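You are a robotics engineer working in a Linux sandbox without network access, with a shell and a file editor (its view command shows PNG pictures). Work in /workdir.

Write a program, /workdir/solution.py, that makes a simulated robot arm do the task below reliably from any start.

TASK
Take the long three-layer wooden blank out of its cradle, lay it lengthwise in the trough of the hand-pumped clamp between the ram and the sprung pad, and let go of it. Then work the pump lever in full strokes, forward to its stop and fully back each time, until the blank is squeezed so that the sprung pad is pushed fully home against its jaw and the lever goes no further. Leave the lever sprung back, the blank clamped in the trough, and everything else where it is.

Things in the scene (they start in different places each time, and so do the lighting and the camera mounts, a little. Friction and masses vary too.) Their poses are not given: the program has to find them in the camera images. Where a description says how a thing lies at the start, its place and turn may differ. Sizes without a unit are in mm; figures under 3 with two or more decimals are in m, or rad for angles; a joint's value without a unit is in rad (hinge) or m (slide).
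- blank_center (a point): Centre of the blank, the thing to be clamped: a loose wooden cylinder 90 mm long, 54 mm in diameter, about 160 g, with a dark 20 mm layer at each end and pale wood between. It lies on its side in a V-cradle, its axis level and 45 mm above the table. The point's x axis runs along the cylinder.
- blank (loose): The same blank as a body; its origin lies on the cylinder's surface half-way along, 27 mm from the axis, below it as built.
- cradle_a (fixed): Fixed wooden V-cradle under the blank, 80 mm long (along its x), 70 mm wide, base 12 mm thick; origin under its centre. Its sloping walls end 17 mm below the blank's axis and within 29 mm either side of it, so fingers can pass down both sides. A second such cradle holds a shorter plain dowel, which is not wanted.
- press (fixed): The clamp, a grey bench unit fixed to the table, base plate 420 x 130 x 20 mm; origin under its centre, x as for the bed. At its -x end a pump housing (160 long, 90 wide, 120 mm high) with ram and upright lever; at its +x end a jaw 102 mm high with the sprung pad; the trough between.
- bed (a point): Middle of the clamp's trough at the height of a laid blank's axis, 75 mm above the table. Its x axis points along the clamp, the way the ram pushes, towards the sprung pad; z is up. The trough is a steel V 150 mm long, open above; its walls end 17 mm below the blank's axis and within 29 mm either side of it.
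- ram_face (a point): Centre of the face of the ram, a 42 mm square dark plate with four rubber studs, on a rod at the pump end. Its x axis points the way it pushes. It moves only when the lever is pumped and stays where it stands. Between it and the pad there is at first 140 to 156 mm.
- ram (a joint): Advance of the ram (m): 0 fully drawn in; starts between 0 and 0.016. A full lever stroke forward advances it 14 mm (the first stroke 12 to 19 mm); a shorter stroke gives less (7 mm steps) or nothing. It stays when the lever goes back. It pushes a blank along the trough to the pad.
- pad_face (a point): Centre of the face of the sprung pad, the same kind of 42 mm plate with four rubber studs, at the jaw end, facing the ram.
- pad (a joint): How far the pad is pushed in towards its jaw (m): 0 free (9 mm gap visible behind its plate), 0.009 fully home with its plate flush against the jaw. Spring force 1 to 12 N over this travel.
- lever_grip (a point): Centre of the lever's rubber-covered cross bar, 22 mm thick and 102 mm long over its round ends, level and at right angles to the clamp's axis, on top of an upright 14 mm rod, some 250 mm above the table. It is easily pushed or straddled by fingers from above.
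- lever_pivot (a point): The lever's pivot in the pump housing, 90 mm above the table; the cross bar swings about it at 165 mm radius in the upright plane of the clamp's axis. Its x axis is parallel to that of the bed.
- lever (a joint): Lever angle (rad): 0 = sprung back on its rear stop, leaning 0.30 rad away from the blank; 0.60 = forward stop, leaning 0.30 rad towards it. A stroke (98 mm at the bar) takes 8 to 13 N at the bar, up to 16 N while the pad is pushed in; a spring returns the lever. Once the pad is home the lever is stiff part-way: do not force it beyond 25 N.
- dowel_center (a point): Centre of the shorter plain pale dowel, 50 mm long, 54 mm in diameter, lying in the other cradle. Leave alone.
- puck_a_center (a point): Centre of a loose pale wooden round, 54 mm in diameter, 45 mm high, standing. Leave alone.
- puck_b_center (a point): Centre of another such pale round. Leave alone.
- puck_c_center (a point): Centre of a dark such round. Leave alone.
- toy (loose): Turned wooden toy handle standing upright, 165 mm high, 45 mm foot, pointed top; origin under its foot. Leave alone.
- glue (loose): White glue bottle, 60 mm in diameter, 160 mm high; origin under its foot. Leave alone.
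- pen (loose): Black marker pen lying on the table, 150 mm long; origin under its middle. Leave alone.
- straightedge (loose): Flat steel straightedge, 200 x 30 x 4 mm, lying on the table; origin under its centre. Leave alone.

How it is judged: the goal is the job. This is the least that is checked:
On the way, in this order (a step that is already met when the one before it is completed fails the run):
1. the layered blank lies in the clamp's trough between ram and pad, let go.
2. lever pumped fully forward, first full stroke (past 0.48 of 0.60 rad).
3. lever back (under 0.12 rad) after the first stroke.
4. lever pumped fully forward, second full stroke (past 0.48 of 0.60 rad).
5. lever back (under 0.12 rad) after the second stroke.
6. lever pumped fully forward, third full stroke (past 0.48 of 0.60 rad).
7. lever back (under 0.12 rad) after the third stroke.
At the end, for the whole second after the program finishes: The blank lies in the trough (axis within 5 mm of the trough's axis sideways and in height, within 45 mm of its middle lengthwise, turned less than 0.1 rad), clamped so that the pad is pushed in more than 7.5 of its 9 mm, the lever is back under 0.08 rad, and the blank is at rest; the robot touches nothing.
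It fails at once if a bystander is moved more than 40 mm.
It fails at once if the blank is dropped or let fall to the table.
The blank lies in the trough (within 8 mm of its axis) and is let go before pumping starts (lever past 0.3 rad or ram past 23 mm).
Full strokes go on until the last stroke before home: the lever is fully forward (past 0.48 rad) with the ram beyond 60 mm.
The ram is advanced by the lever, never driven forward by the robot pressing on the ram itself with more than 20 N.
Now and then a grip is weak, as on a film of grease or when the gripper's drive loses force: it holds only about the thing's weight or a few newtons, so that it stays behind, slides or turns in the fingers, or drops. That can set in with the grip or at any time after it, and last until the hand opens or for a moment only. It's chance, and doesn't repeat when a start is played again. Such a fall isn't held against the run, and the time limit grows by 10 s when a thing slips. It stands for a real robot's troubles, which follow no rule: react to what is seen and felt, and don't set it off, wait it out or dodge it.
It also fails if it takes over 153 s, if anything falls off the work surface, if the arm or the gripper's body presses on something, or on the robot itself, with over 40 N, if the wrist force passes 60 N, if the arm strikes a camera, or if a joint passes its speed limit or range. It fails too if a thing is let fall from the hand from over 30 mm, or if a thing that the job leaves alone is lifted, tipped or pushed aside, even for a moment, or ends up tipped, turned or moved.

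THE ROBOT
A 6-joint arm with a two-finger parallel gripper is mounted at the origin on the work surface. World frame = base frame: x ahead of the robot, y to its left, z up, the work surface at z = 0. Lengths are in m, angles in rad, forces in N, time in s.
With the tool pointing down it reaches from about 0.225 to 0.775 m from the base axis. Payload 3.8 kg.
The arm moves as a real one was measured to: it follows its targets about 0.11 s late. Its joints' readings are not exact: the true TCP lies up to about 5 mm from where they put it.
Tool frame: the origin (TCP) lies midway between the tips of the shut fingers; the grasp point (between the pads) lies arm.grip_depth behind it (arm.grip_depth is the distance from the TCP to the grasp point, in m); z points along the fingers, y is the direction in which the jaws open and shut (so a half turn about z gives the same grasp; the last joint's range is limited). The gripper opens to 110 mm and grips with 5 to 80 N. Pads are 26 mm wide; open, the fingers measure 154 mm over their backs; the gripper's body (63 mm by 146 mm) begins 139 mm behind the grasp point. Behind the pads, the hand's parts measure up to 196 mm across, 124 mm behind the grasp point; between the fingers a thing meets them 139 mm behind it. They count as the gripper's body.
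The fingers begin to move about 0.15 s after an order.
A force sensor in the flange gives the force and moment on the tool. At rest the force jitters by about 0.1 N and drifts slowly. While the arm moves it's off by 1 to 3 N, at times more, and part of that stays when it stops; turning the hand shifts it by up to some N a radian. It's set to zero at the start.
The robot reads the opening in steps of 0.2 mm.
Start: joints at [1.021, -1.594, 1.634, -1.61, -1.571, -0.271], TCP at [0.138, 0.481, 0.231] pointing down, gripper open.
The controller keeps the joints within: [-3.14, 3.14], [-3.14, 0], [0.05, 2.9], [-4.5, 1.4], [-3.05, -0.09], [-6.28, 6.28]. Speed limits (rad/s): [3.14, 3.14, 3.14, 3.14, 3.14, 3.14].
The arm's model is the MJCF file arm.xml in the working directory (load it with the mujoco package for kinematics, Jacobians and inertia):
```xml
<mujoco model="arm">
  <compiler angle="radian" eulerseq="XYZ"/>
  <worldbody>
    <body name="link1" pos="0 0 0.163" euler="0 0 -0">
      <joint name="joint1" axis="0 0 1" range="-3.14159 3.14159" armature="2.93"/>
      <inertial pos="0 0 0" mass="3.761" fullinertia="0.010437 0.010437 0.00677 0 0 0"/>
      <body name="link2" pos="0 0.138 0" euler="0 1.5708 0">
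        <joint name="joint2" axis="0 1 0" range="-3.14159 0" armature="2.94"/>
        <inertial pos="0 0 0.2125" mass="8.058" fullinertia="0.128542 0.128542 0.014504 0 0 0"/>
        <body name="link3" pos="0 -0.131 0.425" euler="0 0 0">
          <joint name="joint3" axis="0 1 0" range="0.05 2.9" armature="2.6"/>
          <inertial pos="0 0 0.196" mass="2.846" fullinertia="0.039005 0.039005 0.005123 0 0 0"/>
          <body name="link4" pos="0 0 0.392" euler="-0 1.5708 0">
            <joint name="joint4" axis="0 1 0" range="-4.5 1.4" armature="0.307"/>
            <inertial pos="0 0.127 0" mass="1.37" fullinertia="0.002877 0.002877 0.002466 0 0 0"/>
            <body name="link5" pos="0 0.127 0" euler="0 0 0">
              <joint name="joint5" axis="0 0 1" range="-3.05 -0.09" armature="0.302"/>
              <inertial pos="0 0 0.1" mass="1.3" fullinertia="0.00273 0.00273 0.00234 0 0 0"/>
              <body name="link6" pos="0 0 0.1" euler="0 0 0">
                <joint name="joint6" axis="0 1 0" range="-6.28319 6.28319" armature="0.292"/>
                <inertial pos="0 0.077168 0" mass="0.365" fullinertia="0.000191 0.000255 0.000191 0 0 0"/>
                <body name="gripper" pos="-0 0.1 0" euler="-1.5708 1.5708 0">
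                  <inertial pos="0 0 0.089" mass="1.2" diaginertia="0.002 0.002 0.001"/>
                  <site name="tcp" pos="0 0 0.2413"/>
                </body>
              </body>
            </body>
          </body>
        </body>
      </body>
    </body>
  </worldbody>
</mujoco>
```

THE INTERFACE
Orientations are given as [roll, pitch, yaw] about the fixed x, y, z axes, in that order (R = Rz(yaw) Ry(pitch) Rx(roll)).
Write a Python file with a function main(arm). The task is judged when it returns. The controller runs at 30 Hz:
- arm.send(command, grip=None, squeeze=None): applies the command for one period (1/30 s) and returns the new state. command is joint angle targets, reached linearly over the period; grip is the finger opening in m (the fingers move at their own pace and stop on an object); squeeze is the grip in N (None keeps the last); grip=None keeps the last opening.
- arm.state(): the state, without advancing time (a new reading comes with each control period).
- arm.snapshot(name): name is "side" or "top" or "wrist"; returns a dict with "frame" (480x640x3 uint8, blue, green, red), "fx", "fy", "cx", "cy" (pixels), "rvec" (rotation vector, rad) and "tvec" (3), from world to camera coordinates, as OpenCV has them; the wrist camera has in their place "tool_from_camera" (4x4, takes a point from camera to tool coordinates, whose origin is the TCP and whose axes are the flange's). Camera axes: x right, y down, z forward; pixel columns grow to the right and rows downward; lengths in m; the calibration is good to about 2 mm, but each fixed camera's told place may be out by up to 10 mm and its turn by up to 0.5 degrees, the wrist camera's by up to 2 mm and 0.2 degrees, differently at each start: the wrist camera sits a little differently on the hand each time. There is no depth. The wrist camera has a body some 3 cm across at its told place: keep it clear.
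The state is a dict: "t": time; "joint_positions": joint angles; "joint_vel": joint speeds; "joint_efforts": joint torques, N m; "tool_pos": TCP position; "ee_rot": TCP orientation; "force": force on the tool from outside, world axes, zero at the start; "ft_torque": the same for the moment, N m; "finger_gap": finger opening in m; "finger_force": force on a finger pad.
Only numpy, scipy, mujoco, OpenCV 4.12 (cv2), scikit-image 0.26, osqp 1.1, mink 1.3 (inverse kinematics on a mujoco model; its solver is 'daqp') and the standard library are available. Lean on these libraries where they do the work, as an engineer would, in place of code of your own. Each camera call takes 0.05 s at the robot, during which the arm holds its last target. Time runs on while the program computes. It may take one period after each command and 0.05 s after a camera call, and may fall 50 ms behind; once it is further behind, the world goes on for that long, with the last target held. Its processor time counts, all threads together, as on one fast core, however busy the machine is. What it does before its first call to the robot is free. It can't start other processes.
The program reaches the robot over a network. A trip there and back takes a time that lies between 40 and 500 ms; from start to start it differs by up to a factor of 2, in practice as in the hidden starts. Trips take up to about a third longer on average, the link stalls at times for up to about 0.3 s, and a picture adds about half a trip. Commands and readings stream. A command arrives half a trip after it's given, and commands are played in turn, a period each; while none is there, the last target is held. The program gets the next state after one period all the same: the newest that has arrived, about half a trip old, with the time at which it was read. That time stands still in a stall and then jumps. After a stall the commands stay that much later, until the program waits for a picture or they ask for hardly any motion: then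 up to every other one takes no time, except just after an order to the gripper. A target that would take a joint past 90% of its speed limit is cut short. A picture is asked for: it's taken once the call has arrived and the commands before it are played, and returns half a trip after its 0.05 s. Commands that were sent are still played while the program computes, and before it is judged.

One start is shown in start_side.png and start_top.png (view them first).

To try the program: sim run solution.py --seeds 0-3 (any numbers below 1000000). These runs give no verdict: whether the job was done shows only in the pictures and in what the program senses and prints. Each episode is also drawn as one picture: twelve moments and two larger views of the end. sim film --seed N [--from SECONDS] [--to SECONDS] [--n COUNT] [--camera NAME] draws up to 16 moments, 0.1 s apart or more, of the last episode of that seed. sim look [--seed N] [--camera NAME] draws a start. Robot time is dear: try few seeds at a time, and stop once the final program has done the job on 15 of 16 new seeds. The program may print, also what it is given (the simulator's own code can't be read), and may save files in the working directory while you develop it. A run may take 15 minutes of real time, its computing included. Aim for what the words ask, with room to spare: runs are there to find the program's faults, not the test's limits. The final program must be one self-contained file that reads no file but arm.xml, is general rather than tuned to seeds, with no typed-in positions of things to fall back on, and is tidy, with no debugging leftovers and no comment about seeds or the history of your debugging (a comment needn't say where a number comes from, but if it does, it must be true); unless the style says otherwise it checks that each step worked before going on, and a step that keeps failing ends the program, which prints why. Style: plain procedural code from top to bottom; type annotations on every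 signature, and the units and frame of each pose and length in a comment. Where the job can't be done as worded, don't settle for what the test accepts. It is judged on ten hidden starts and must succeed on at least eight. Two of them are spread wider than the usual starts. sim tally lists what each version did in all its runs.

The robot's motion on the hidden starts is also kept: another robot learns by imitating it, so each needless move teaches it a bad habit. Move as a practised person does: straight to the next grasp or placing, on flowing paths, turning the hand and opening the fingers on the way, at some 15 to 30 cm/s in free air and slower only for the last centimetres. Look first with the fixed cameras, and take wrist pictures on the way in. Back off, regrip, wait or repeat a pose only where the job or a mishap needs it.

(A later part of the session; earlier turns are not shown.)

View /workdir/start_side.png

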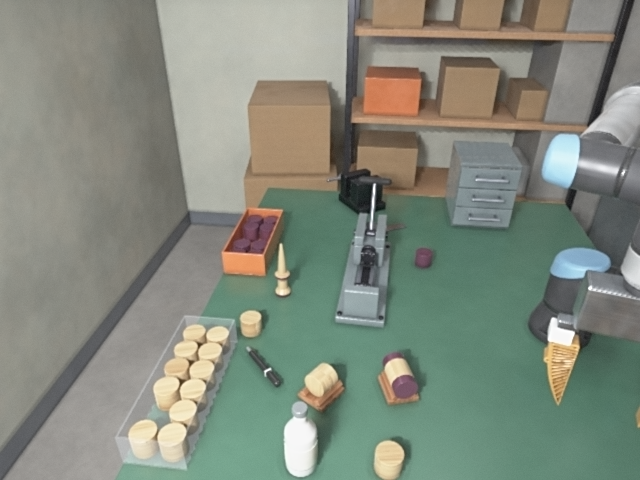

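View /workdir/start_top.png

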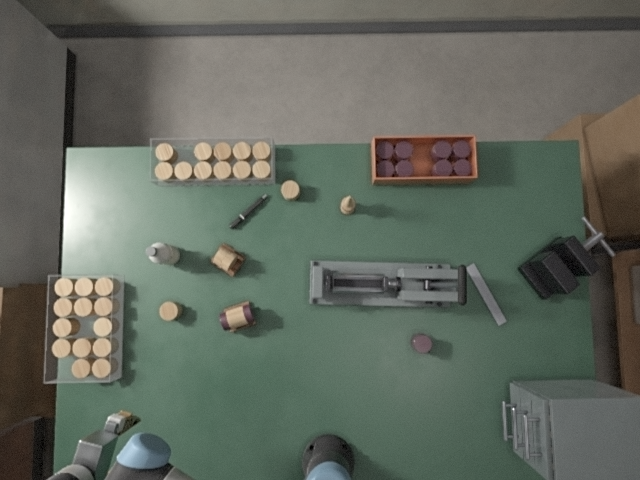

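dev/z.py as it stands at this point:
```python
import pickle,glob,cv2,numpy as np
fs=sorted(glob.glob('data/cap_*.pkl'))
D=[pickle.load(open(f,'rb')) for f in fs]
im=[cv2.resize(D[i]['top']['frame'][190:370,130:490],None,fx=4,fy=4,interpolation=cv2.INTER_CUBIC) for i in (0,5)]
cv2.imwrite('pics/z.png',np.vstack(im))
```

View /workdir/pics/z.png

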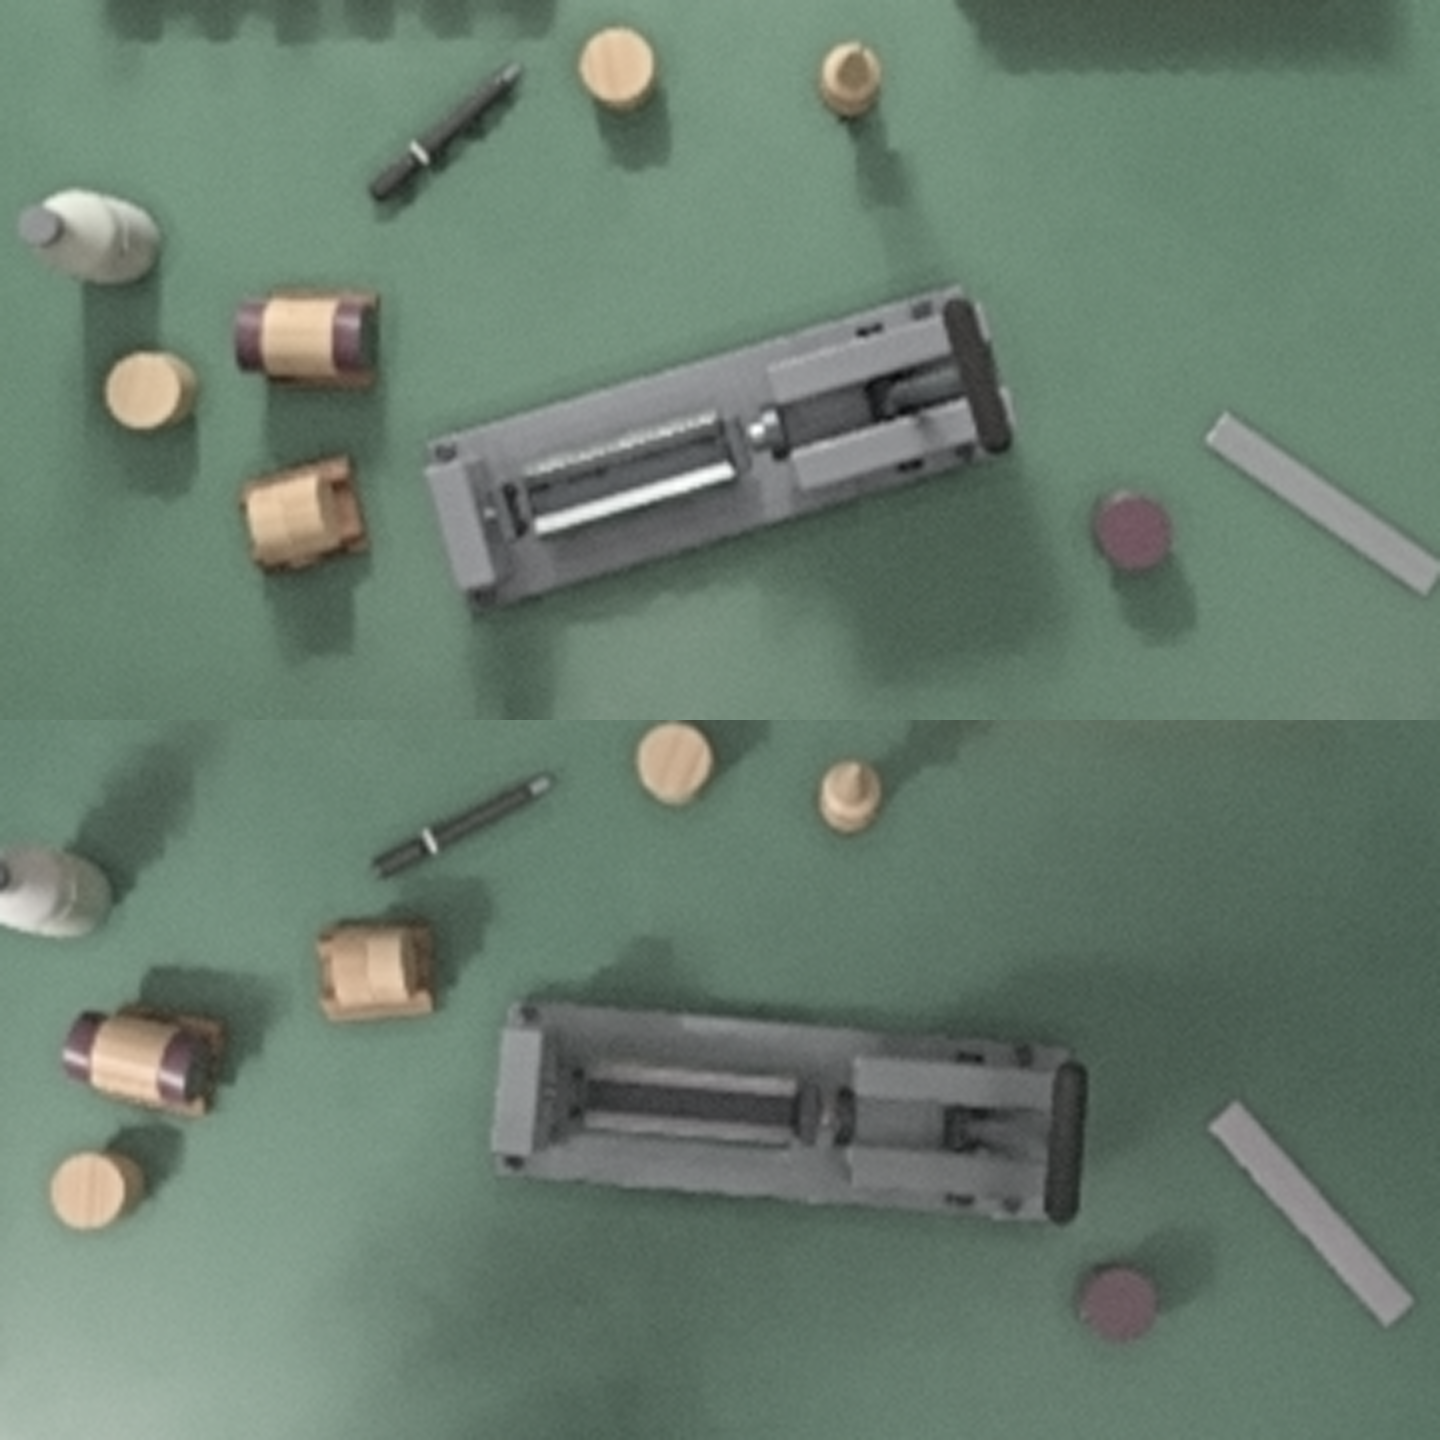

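```bash
cd /workdir; cat > dev/col.py <<'E'
import pickle,glob,cv2,numpy as np
fs=sorted(glob.glob('data/cap_*.pkl'))
D=[pickle.load(open(f,'rb')) for f in fs]
def maps(fr):
    f=cv2.GaussianBlur(fr.astype(np.float32),(0,0),0.7)
    b,g,r=cv2.split(f); s=(b+g+r)/3+10
    green=(g-(r+b)/2)/s
    warm=(r-b)/s
    return green,warm
rows=[]
for i,n in ((0,'top'),(3,'top'),(5,'top'),(7,'wrist')):
    g,w=maps(D[i][n]['frame'])
    rows.append(np.hstack([D[i][n]['frame']]+[cv2.applyColorMap(np.clip(128+x*k,0,255).astype(np.uint8),cv2.COLORMAP_JET) for x,k in ((g,400),(w,200))]))
cv2.imwrite('pics/z.png',np.vstack(rows))
for i,n,p in ((0,'top',(191,274)),(0,'top',(206,274)),(0,'top',(300,290)),(0,'top',(300,220)),(5,'top',(150,275)),(5,'top',(165,275)),(7,'wrist',(610,195)),(7,'wrist',(610,225)),(7,'wrist',(450,300)),(7,'wrist',(570,220)),(0,'top',(418,158)),(5,'top',(100,380))):
    g,w=maps(D[i][n]['frame']); print(i,n,p,D[i][n]['frame'][p[1],p[0]],g[p[1],p[0]],w[p[1],p[0]])
E
python dev/col.py
```

View /workdir/pics/z.png

```text
0 top (191, 274) [100  96 117] -0.10731522 0.15334368
0 top (206, 274) [162 194 220] 0.016517527 0.29145816
0 top (300, 290) [143 141 139] -0.00035721323 -0.024135701
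0 top (300, 220) [123 143 115] 0.17353241 -0.06054833
5 top (150, 275) [200 200 222] -0.05281092 0.11181193
5 top (165, 275) [163 190 217] -0.0030839294 0.26308408
7 wrist (610, 195) [36 30 46] -0.23446971 0.22342506
7 wrist (610, 225) [ 95 123 146] 0.014193347 0.3834299
7 wrist (450, 300) [ 84 121 148] 0.03999059 0.4930554
7 wrist (570, 220) [18 30 44] -0.030051162 0.63935703
0 top (418, 158) [ 74  94 149] -0.15457724 0.67414325
5 top (100, 380) [188 199 188] 0.05529331 -0.00090047304
```

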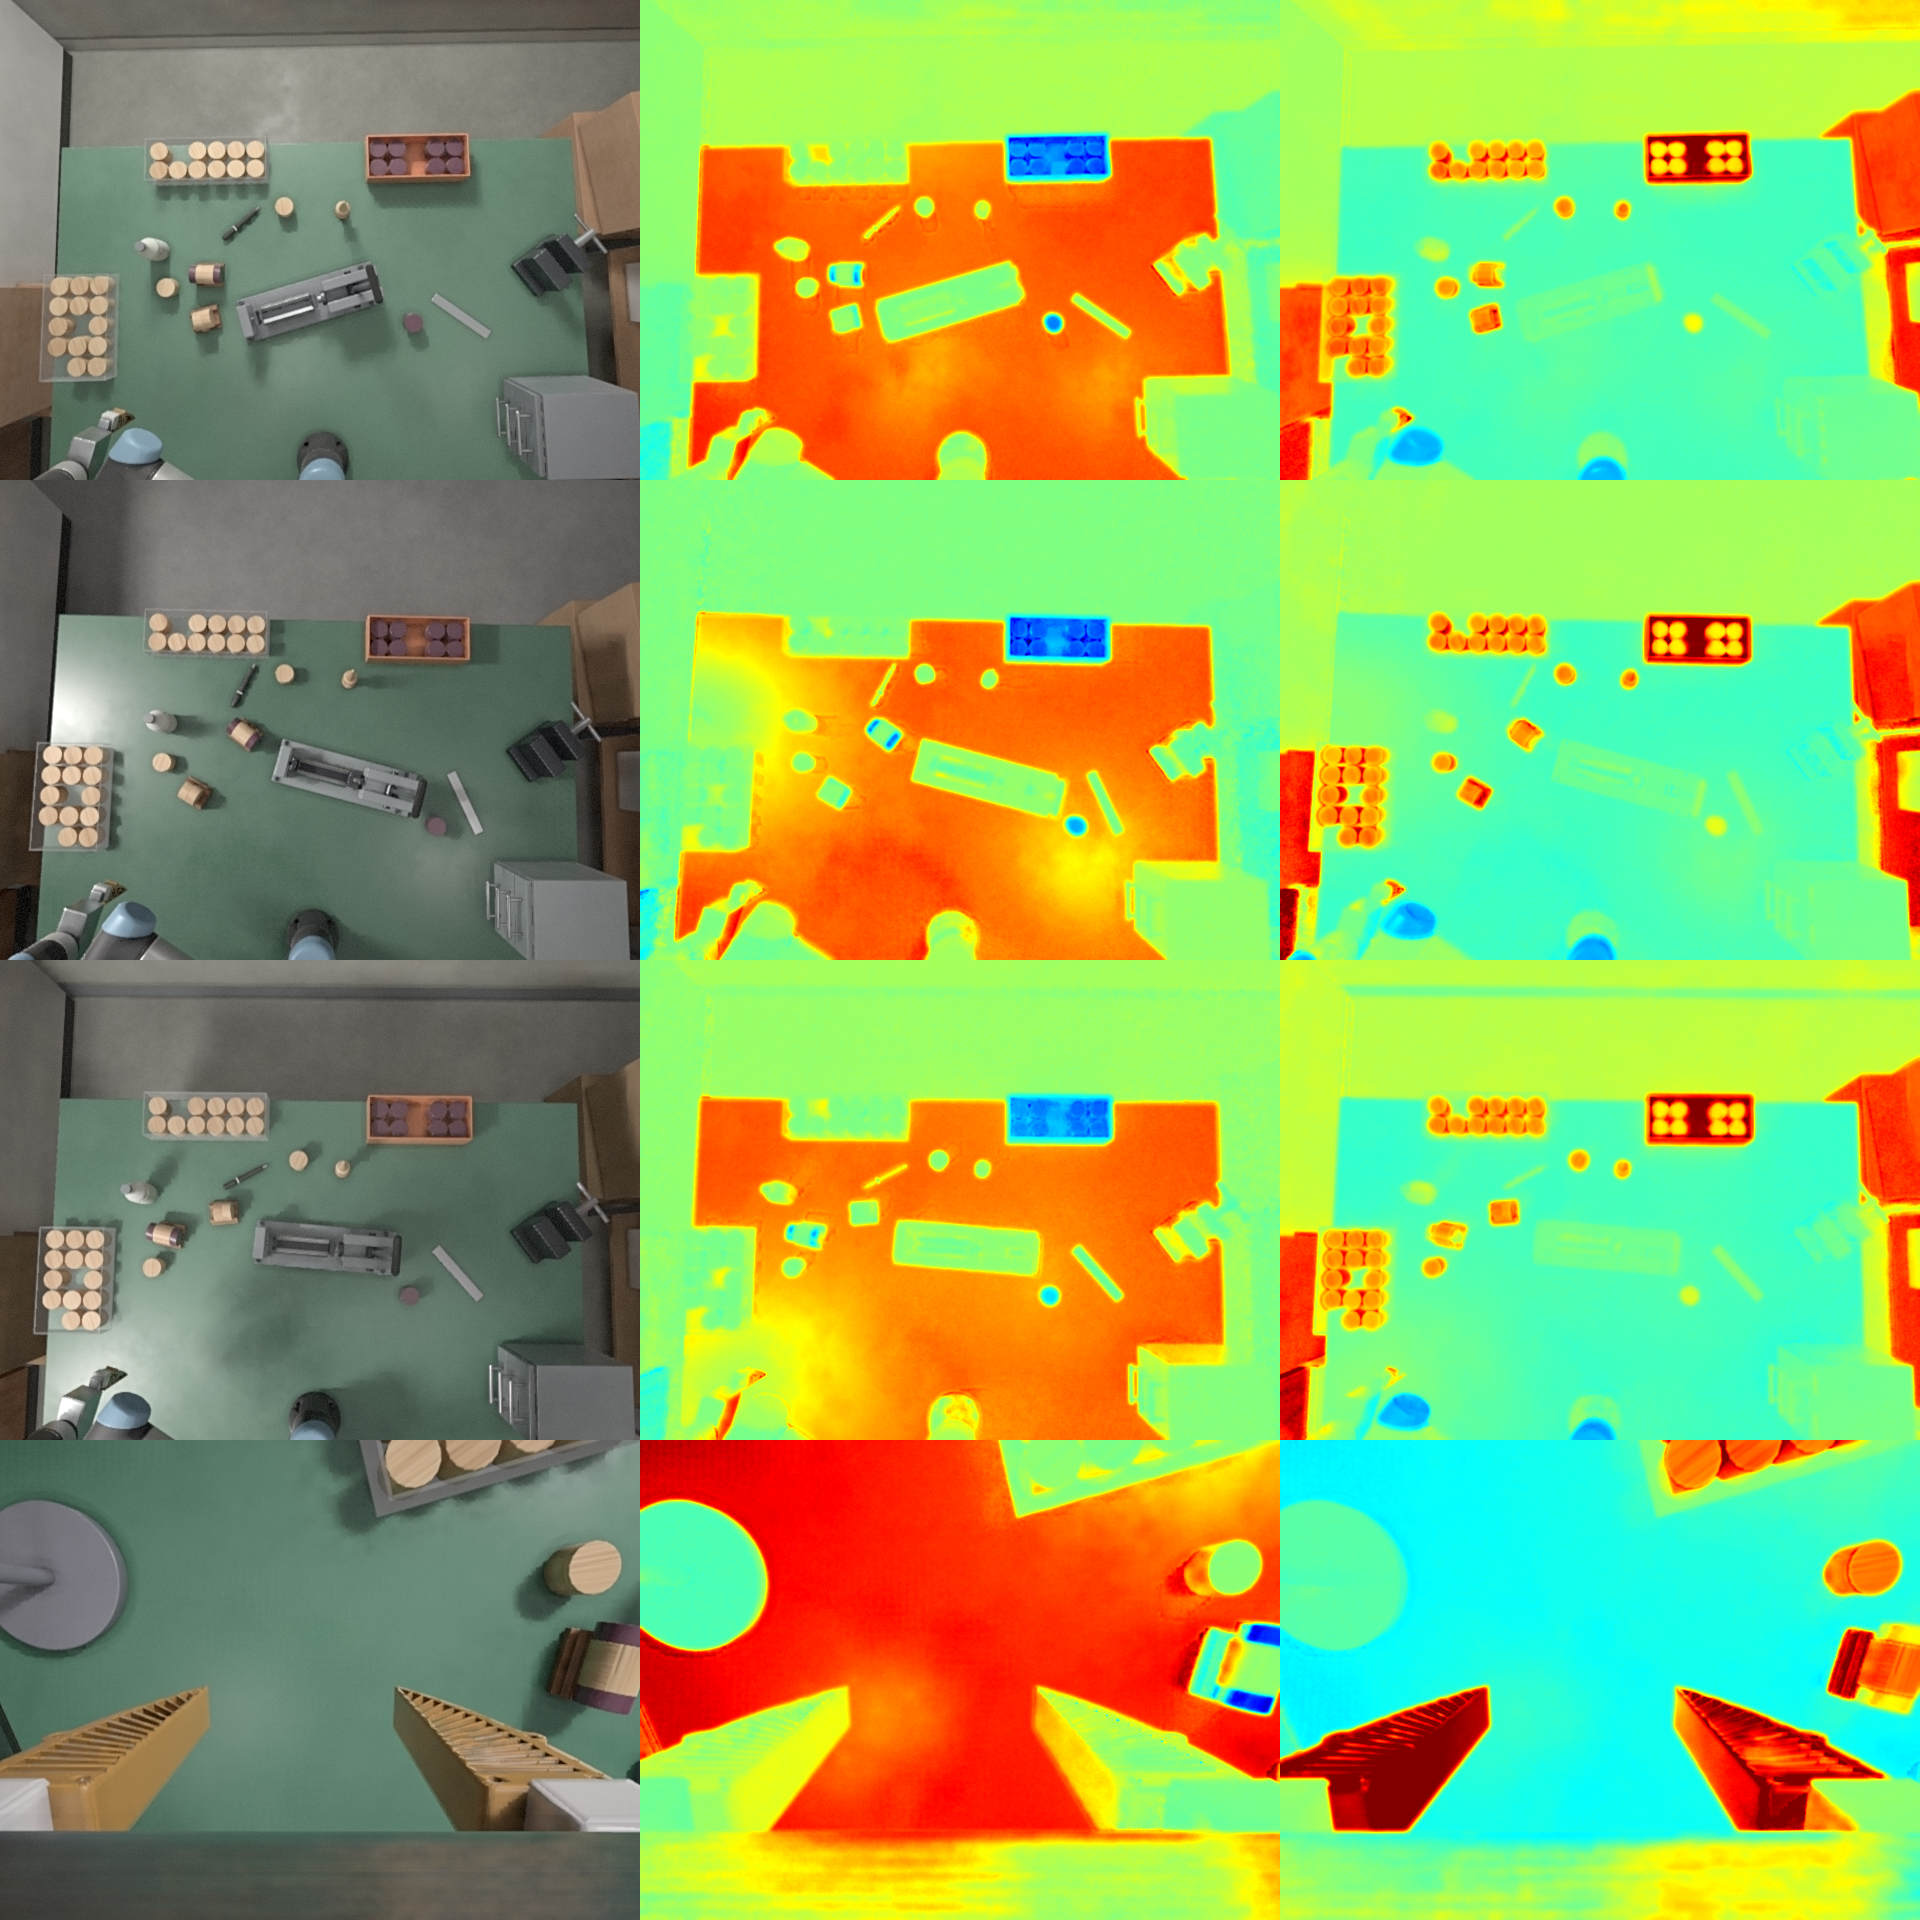

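```bash
cd /workdir; cat > dev/lib.py <<'E'
import cv2, mink, mujoco, numpy as np
from scipy.spatial.transform import Rotation
cv2.setNumThreads(1)
MODEL=mujoco.MjModel.from_xml_path('arm.xml')
CONF=mink.Configuration(MODEL)
TASK=mink.FrameTask('tcp','site',position_cost=1.0,orientation_cost=0.3)
def fk(q):
    CONF.update(np.asarray(q)); return CONF.get_transform_frame_to_world('tcp','site').as_matrix()
def ik(T,q):
    CONF.update(np.array(q)); TASK.set_target(mink.SE3.from_matrix(T))
    for _ in range(20):
        if np.abs(TASK.compute_error(CONF)).max()<2e-5: break
        CONF.integrate_inplace(mink.solve_ik(CONF,[TASK],1.0,'daqp',damping=1e-8),1.0)
    return CONF.q.copy()
def hand(p,yaw,tilt=0):
    T=np.eye(4); T[:3,:3]=Rotation.from_euler('xyz',[np.pi,tilt,yaw]).as_matrix(); T[:3,3]=p; return T
def pose(x,y,z,yaw):
    T=np.eye(4); T[:3,:3]=Rotation.from_euler('z',yaw).as_matrix(); T[:3,3]=x,y,z; return T
def tf(T,p): return np.asarray(p)@T[:3,:3].T+T[:3,3]
def view(s,q=None):
    K=np.array([[s['fx'],0,s['cx']],[0,s['fy'],s['cy']],[0,0,1]])
    if 'rvec' in s:
        T=np.eye(4); T[:3,:3]=cv2.Rodrigues(s['rvec'])[0]; T[:3,3]=s['tvec']
    else: T=np.linalg.inv(fk(q)@s['tool_from_camera'])
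    return dict(frame=s['frame'],P=K@T[:3],eye=np.linalg.inv(T)[:3,3])
def proj(v,p):
    h=np.asarray(p)@v['P'][:,:3].T+v['P'][:,3]; return h[...,:2]/h[...,2:]
def maps(fr):
    b,g,r=cv2.split(cv2.GaussianBlur(fr.astype(np.float32),(0,0),0.7)); s=(b+g+r)/3+10
    return (g-(r+b)/2)/s,(r-b)/s,s
def plan(v,img,z,cell,lo=(0.1,-0.65),hi=(0.9,0.65)):
    A=np.array([[cell,0,lo[0]],[0,cell,lo[1]],[0,0,z],[0,0,1]])
    size=(int((hi[0]-lo[0])/cell),int((hi[1]-lo[1])/cell))
    return cv2.warpPerspective(img,v['P']@A,size,flags=cv2.INTER_LINEAR|cv2.WARP_INVERSE_MAP),A
def box(n,cell,yaw,cx,hx,hy):
    y,x=np.mgrid[-n:n+1,-n:n+1]*cell
    u=x*np.cos(yaw)+y*np.sin(yaw); w=-x*np.sin(yaw)+y*np.cos(yaw)
    return (np.clip((hx-abs(u-cx))/cell+.5,0,1)*np.clip((hy-abs(w))/cell+.5,0,1)).astype(np.float32)
def mean(m,k): return cv2.filter2D(m,-1,k/k.sum(),borderType=cv2.BORDER_CONSTANT)
def find_press(v):
    g,w,s=maps(v['frame']); cell=0.005
    green=np.clip((g-0.02)/0.06,0,1); grey=(1-green)*np.clip((0.15-abs(w))/0.05,0,1)
    G,A=plan(v,green,0.02,cell); Y,_=plan(v,grey,0.02,cell)
    best=(-1,)
    for yaw in np.arange(0,np.pi,0.04):
        a=box(50,cell,yaw,0,.21,.065); b=box(50,cell,yaw,0,.235,.09)-a
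        sc=mean(Y,a)*mean(G,b); _,m,_,loc=cv2.minMaxLoc(sc)
        if m>best[0]: best=(m,*(A@[*loc,1])[:2],yaw)
    m,x,y,yaw=best
    out=[]
    for ya in (yaw,yaw-np.pi):
        T=pose(x,y,0,ya)
        pts=np.array([[a,b,0.06] for a in np.linspace(.02,.12,10) for b in (-.008,0,.008)])
        pts2=np.array([[a,b,0.12] for a in np.linspace(-.17,-.07,10) for b in (-.032,.032)])
        f=lambda p:np.mean([s[int(u[1]),int(u[0])] for u in proj(v,tf(T,p))+.5])
        out.append((f(pts2)-f(pts),ya))
    return m,x,y,max(out)[1],out
def find_blank(v,z=0.06):
    g,w,s=maps(v['frame']); cell=0.004
    purple=np.clip((-g-0.02)/0.06,0,1)*np.clip((0.42-w)/0.1,0,1)
    pale=np.clip((w-0.1)/0.1,0,1)*np.clip((g+0.08)/0.04,0,1)
    U,A=plan(v,purple,z,cell); L,_=plan(v,pale,z,cell)
    best=(-1,)
    for yaw in np.arange(0,np.pi,0.1):
        sc=np.cbrt(np.maximum(mean(U,box(14,cell,yaw,.035,.01,.024))*mean(U,box(14,cell,yaw,-.035,.01,.024))*mean(L,box(14,cell,yaw,0,.025,.024)),0))
        _,m,_,loc=cv2.minMaxLoc(sc)
        if m>best[0]: best=(m,*(A@[*loc,1])[:2],yaw)
    return best
E
cat > dev/t1.py <<'E'
import sys; sys.path.insert(0,'dev')
from lib import *
import pickle,glob,time
for f in sorted(glob.glob('data/cap_*.pkl')):
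    d=pickle.load(open(f,'rb')); v=view(d['top'])
    t=time.time(); p=find_press(v); t1=time.time(); b=find_blank(v); print(np.round(p[:4],3),np.round(p[4],1).tolist(),np.round(b,3),round(t1-t,2),round(time.time()-t1,2))
print(fk(d['state']['joint_positions']))
t=time.time();print(ik(hand([.5,.3,.2],-1.57),d['state']['joint_positions']),time.time()-t)
E
python dev/t1.py
```

```text
[0.916 0.45  0.045 1.84 ] [[56.4, 1.8], [25.1, -1.3]] [0.725 0.536 0.35  1.5  ] 0.44 0.29
[ 0.845  0.54  -0.15   1.64 ] [[71.1, 1.6], [-18.6, -1.5]] [0.862 0.572 0.346 1.3  ] 0.43 0.32
[ 0.856  0.64  -0.18   1.28 ] [[84.7, 1.3], [-0.3, -1.9]] [0.902 0.584 0.21  1.7  ] 0.44 0.25
[ 0.835  0.47  -0.085  1.32 ] [[83.6, 1.3], [-7.7, -1.8]] [0.874 0.596 0.218 0.9  ] 0.42 0.26
[ 0.853  0.515 -0.19   1.32 ] [[75.0, 1.3], [-6.3, -1.8]] [0.872 0.568 0.254 1.2  ] 0.42 0.26
[ 0.902  0.495 -0.035  1.48 ] [[44.9, 1.5], [11.1, -1.7]] [0.674 0.528 0.442 1.4  ] 0.42 0.25
[ 0.87   0.64  -0.095  1.4  ] [[77.0, 1.4], [-4.5, -1.7]] [0.9   0.592 0.23  1.7  ] 0.41 0.25
[0.917 0.53  0.025 1.44 ] [[66.7, 1.4], [7.2, -1.7]] [0.827 0.456 0.386 1.1  ] 0.41 0.25
[[-2.75198338e-01 -9.61387474e-01 -2.32032015e-06  1.37592766e-01]
 [-9.61387474e-01  2.75198338e-01 -4.04069641e-06  4.80693738e-01]
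 [ 4.52322316e-06  1.11873379e-06 -1.00000000e+00  2.31099346e-01]
 [ 0.00000000e+00  0.00000000e+00  0.00000000e+00  1.00000000e+00]]
[ 0.30853919 -1.3874407   1.48856841 -1.67193488 -1.57079744 -1.26305714] 0.0019080638885498047
```

```bash
cd /workdir; cat dev/lib.py > dev/survey.py; cat >> dev/survey.py <<'E'
import pickle,time
def main(arm):
    print(arm.grip_depth, [a for a in dir(arm) if not a.startswith('_')])
    top=arm.snapshot('top'); v=view(top)
    _,px,py,pa,_=find_press(v); _,bx,by,ba=find_blank(v)
    Pm=pose(px,py,0,pa)
    q=np.array(arm.state()['joint_positions']); shots=[]; log=[]
    def go(T,grip=None):
        nonlocal q
        q1=ik(T,q); n=int(30*max(0.8,np.linalg.norm(fk(q)[:3,3]-T[:3,3])/0.2,np.abs(q1-q).max()/1.2))
        for i in range(1,n+1):
            s=i/n; s=s**3*(10-15*s+6*s*s); c=q+(q1-q)*s; log.append((c,arm.send(c,grip)))
        q=q1
        for i in range(6): log.append((q,arm.send(q)))
    def shot():
        s=arm.snapshot('wrist'); st=arm.state(); shots.append((s,st,q.copy())); print(st['t'],np.abs(st['joint_positions']-q).max())
    go(hand([bx,by,0.2],ba-np.pi),0.08); shot()
    for p,ya,ti in (([.07,0,.2],-np.pi,0),([.07,0,.14],-np.pi,0),([.07,0,.32],-np.pi,0),([-.08,0,.32],-np.pi,0),([-.2,0,.32],-np.pi,0),([-.12,.1,.32],-np.pi/2,0),([.07,.1,.25],-np.pi/2,0),([.07,0,.3],-np.pi,0),([.07,-.1,.25],-1.5*np.pi,0),([-.12,-.1,.32],-1.5*np.pi,0)):
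        go(hand(tf(Pm,p),pa+ya,ti),0.11); shot()
    pickle.dump(dict(top=top,shots=shots,press=(px,py,pa),blank=(bx,by,ba),log=log),open('data/survey_%d.pkl'%(px*1000),'wb'))
E
sim run dev/survey.py --seeds 1; ls data pics
cat > dev/z.py <<'E'
import pickle,glob,cv2,numpy as np
d=pickle.load(open(sorted(glob.glob('data/survey*'))[0],'rb'))
im=[s[0]['frame'] for s in d['shots']]; im.append(d['top']['frame'])
cv2.imwrite('pics/z.png',np.vstack([np.hstack(im[i:i+3]) for i in (0,3,6,9)]))
E
python dev/z.py
```

View /workdir/pics/z.png

```text
seed 1: ran (23.64 s, 0.6 s of it while the program computed)
  peaks (forces smoothed over 0.04 s; joint_speed as a share of its limit): {'wrist_N': 2.03, 'joint_speed': 0.71}
  printed:
    0.0189 ['PlanningError', 'grip_depth', 'send', 'snapshot', 'state']
    3.8667 6.378849245480822e-06
    5.9083 4.826550663361573e-06
    7.4833 7.1732694759685245e-06
    9.125 5.140798759573073e-06
    10.6917 1.2483041750055435e-05
    12.2667 6.901788329294334e-06
    14.375 1.5056863841067525e-05
    16.15 4.982380084922466e-06
    18.2833 9.067609000990018e-06
    20.4 1.741273386757225e-05
    22.1667 5.859850967571134e-06
seed 1 drawn, picture: /workdir/pics/film_9_1.png
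1 run
data:
cap_1799217342501962723.pkl
cap_1799217342656479249.pkl
cap_1799217342761265508.pkl
cap_1799217342802569184.pkl
cap_1799217347180780295.pkl
cap_1799217347195714326.pkl
cap_1799217347486044505.pkl
cap_1799217347583872547.pkl
survey_450.pkl

pics:
film_9_1.png
m_side.png
m_top.png
m_wrist.png
z.png
```

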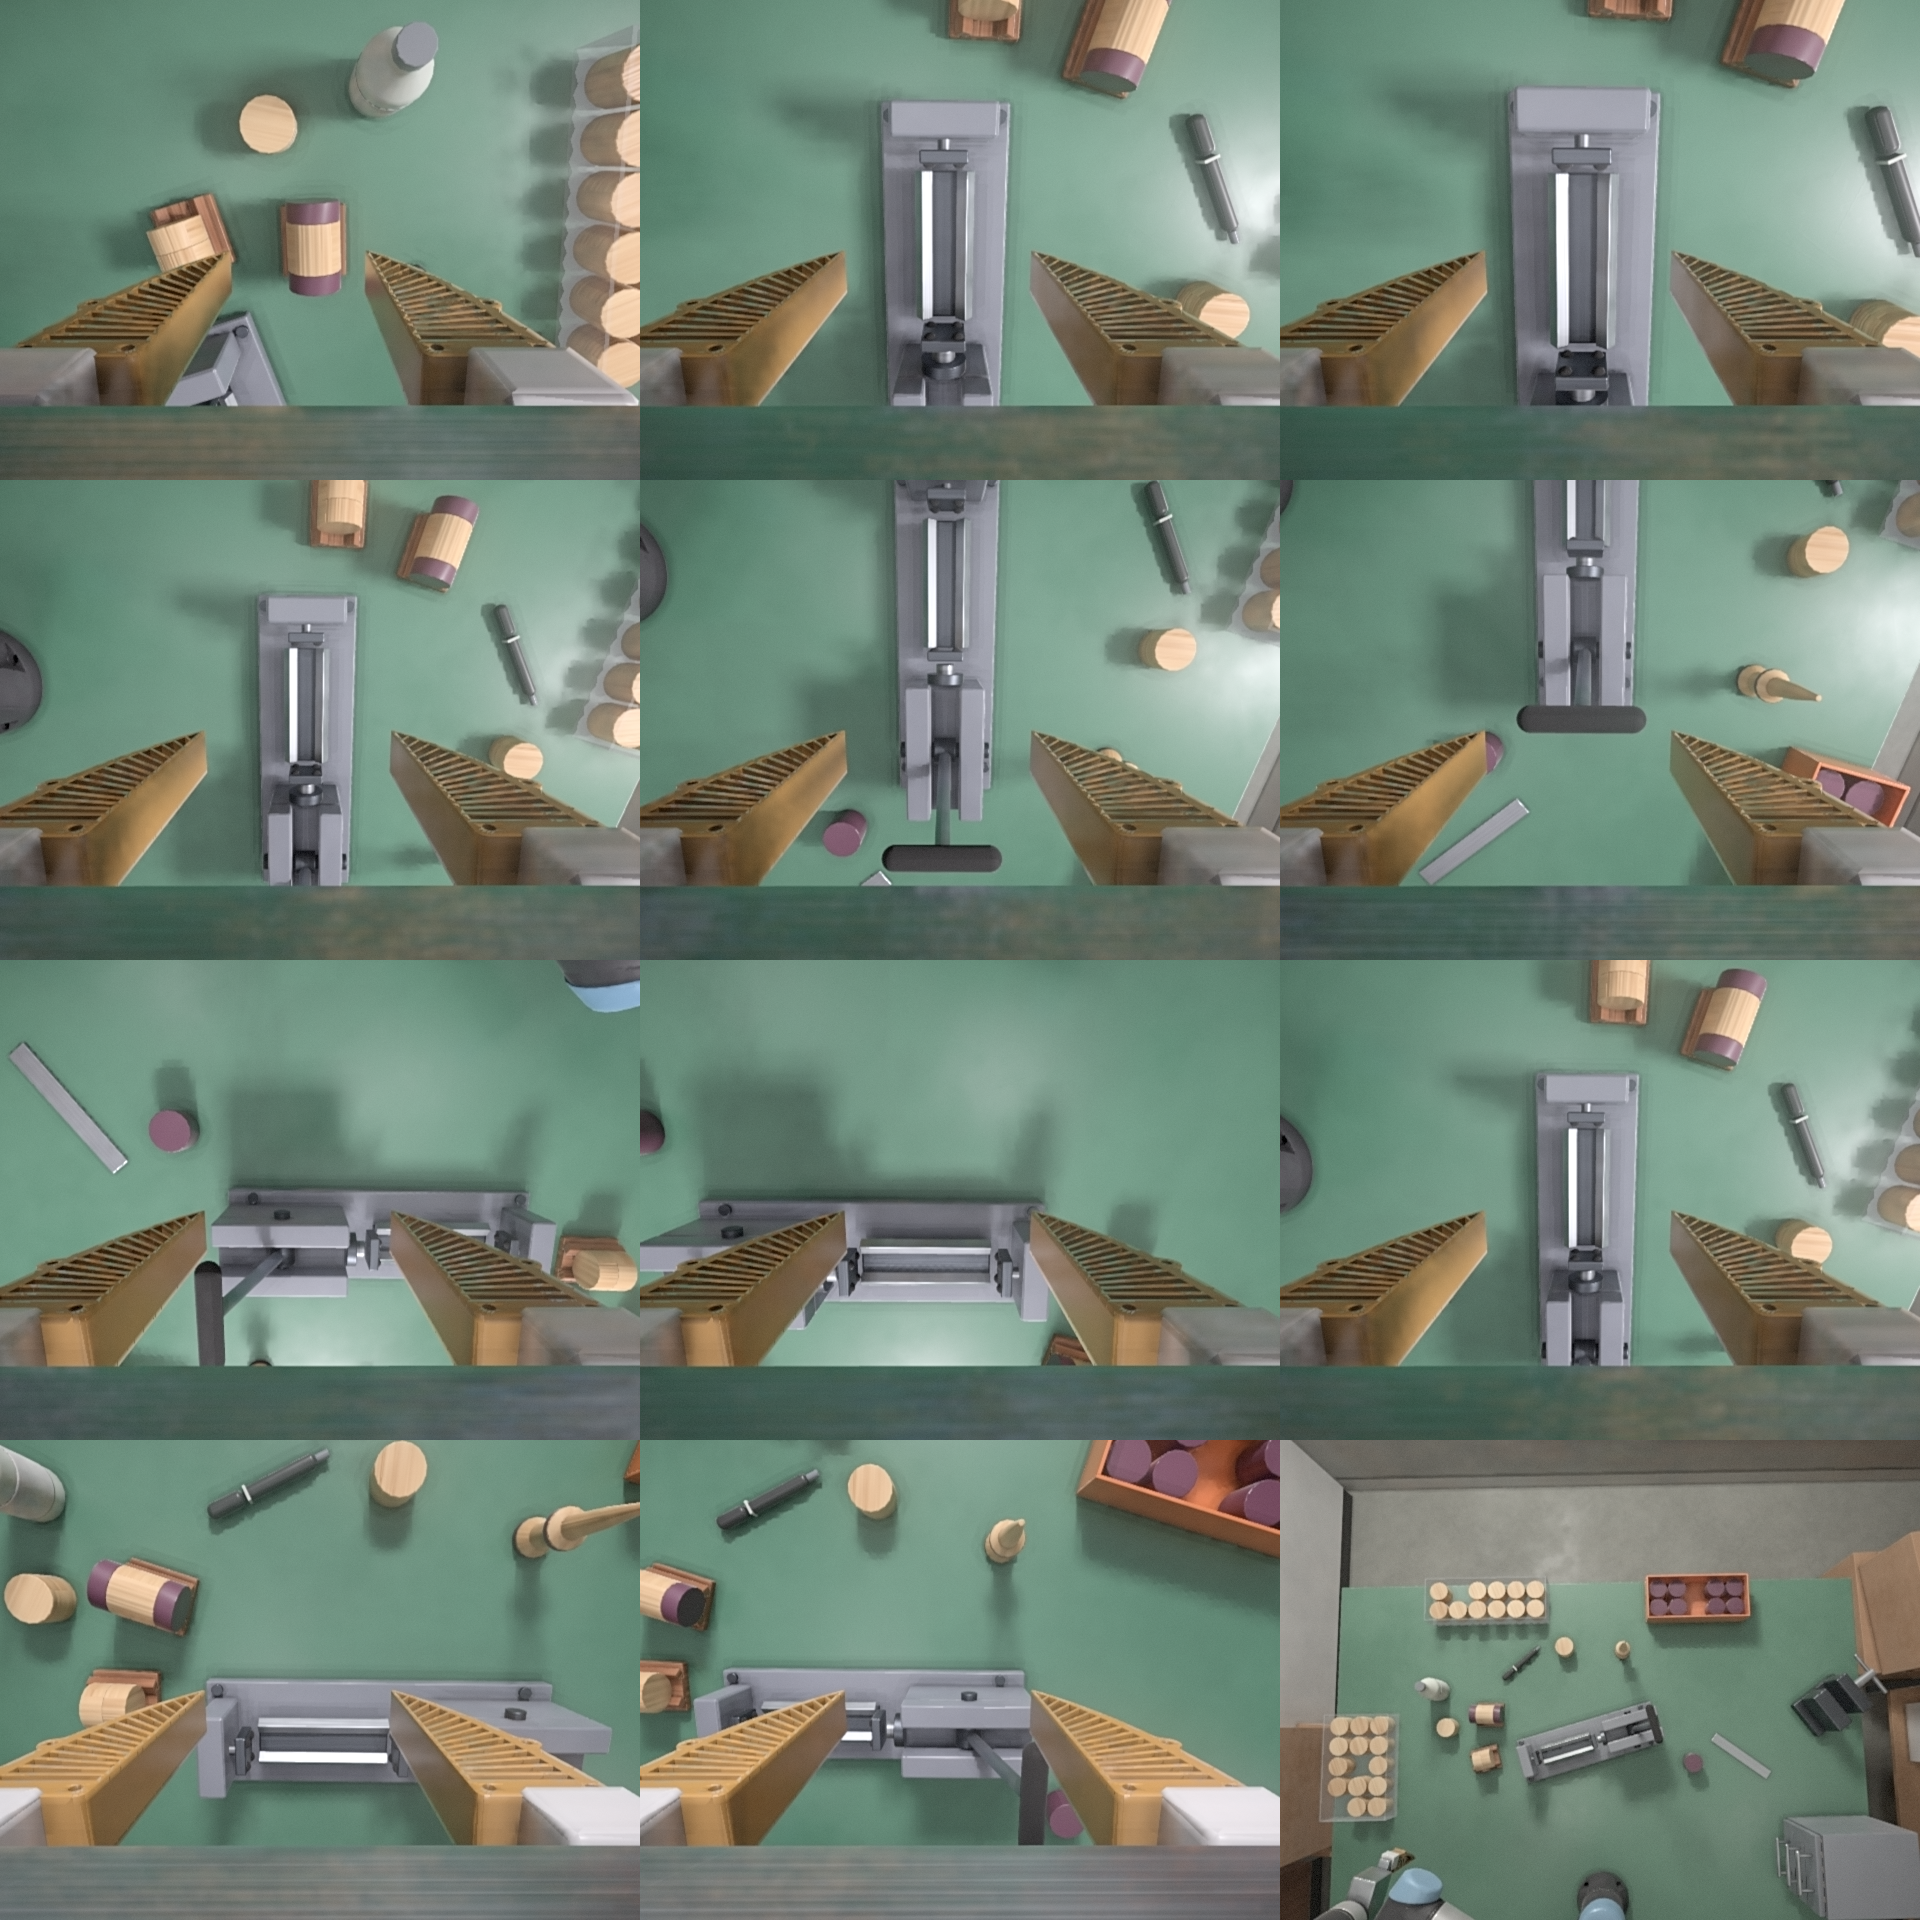

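```bash
cd /workdir; cat > dev/t2.py <<'E'
import sys; sys.path.insert(0,'dev')
from lib import *
import pickle
from scipy.optimize import least_squares
d=pickle.load(open('data/survey_450.pkl','rb'))
V=[view(s,st['joint_positions']) for s,st,q in d['shots']]
px,py,pa=d['press']
def back(v,u,z):
    H=v['P']@np.array([[1,0,0],[0,1,0],[0,0,z],[0,0,1]]); p=np.linalg.solve(H,[*u,1]); return np.array([*p[:2]/p[2],z])
Pi=np.linalg.inv(pose(px,py,0,pa))
for i,u in ((1,(240,100)),(1,(370,102)),(2,(228,92)),(2,(381,94)),(3,(257,114)),(3,(357,116)),(6,(229,229)),(6,(528,233)),(9,(206,240)),(9,(552,244)),(10,(83,229)),(10,(384,231))):
    print(i,np.round(tf(Pi,back(V[i],u,.02))*1000,1))
ims=[cv2.resize(V[i]['frame'][y:y+h,x:x+w],None,fx=4,fy=4,interpolation=cv2.INTER_CUBIC) for i,x,y,w,h in ((2,210,70,190,340),(4,220,60,190,340))]
cv2.imwrite('pics/z.png',np.hstack(ims))
E
python dev/t2.py
```

View /workdir/pics/z.png

```text
1 [189.2  63.7  20. ]
1 [187.2 -65.4  20. ]
2 [187.5  62.7  20. ]
2 [185.8 -66.   20. ]
3 [188.   63.9  20. ]
3 [185.4 -65.9  20. ]
6 [-227.    66.2   20. ]
6 [185.1  60.4  20. ]
9 [189.6 -66.1  20. ]
9 [-225.7  -60.9   20. ]
10 [188.1 -66.3  20. ]
10 [-226.5  -63.3   20. ]
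```

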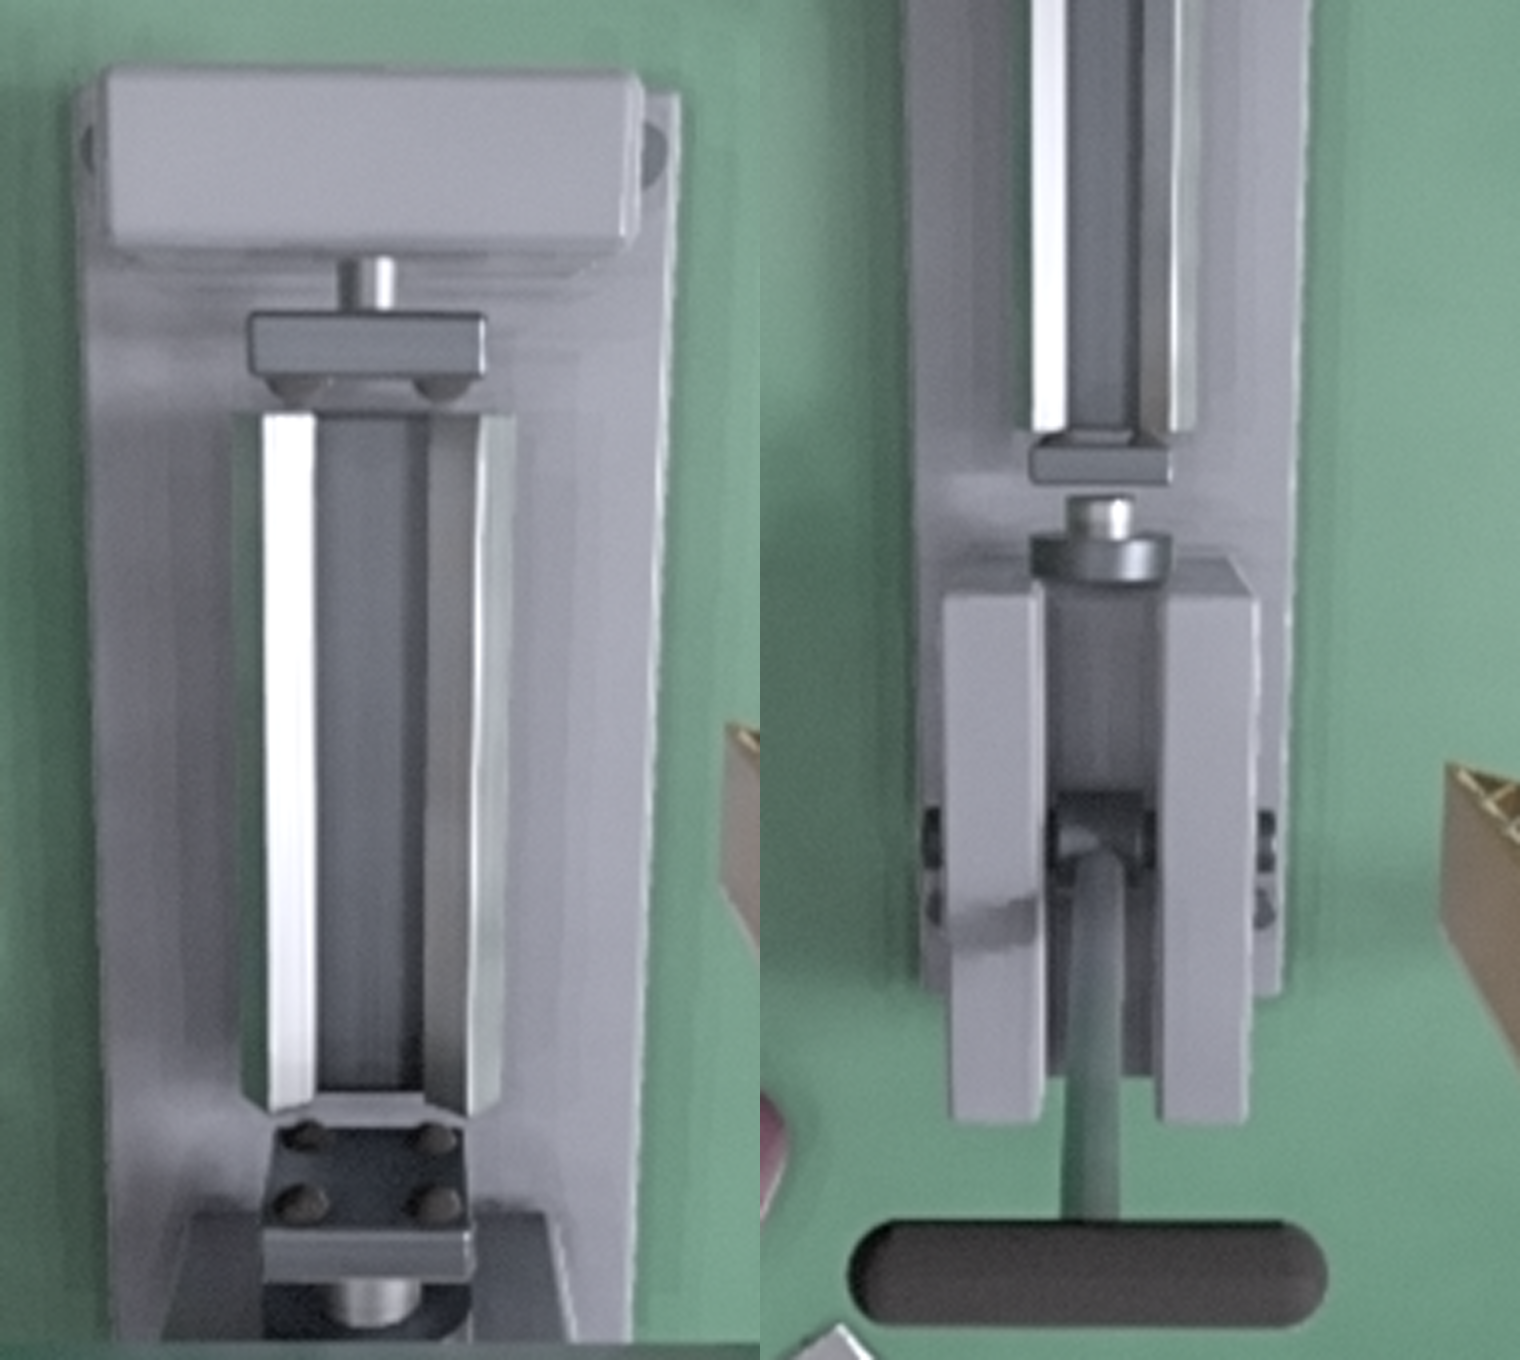

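```bash
cd /workdir; cat >> dev/t2.py <<'E'
Pm=pose(px,py,0,pa)@pose(-.0195,0.0005,0,-0.009); Pi=np.linalg.inv(Pm)
print()
def A(n,u,z): print(n,np.round(tf(Pi,back(V[2],(210+(u[0]+.5)/4-.5,70+(u[1]+.5)/4-.5),z))*1000,1))
def B(n,u,z): print(n,np.round(tf(Pi,back(V[4],(220+(u[0]-760+.5)/4-.5,60+(u[1]+.5)/4-.5),z))*1000,1))
A('base',(72,88),.02);A('base',(682,92),.02);B('base',(920,992),.02);B('base',(1283,994),.02)
for u in ((103,65),(642,72),(108,250),(632,252)): A('jaw',u,.102)
for u in ((248,311),(488,313),(250,376),(486,378)): A('pad',u,.096)
A('stud',(297,402),.088)
for u in ((262,412),(483,414),(270,1112),(470,1115)): A('trough',u,.058)
for u in ((263,1230),(472,1231),(263,1283)): A('ram',u,.096)
for u in ((1030,447),(1173,448),(1030,483)): B('ram',u,.096)
for u in ((943,596),(1260,598),(950,1122),(1248,1124),(1043,598),(1163,598)): B('hous',u,.12)
for u in ((848,1272),(1329,1277),(1090,1220),(1090,1328)): B('bar',u,.2476)
B('pivot',(932,840),.09)
def tri(obs):
    r=least_squares(lambda p:np.concatenate([proj(V[i],tf(Pm,p))-u for i,u in obs]),[0,0,.1]); print(np.round(r.x*1000,1),np.round(r.fun,1))
tri([(4,(302,378.2)),(5,(301.5,239))])
E
python dev/t2.py | tail -34
```

```text
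base [207.  -63.8  20. ]
base [-209.9   65.7   20. ]
base [-209.5  -64.7   20. ]
jaw [197.7  42.  102. ]
jaw [197.3 -43.9 102. ]
jaw [169.2  42.1 102. ]
jaw [169.6 -43.3 102. ]
pad [159.8  20.   96. ]
pad [159.8 -20.3  96. ]
pad [149.1  19.8  96. ]
pad [149.1 -20.2  96. ]
stud [144.5  12.5  88. ]
trough [141.4  21.5  58. ]
trough [141.4 -21.5  58. ]
trough [-6.5 21.5 58. ]
trough [ -6.8 -21.3  58. ]
ram [-10.7  19.4  96. ]
ram [-10.6 -20.4  96. ]
ram [-21.9  19.5  96. ]
ram [-13.2  20.2  96. ]
ram [-13.1 -20.6  96. ]
ram [-23.4  20.2  96. ]
hous [-52.9  42.8 120. ]
hous [-52.8 -44.5 120. ]
hous [-209.5   43.3  120. ]
hous [-209.4  -44.9  120. ]
hous [-53.3  15.2 120. ]
hous [-53.  -17.8 120. ]
bar [-179.1   49.4  247.6]
bar [-179.4  -51.9  247.6]
bar [-166.6   -1.5  247.6]
bar [-191.8   -1.6  247.6]
pivot [-131.9   51.    90. ]
[-179.2   -1.7  247.6] [ 0.2 -0.  -0.2  0. ]
```

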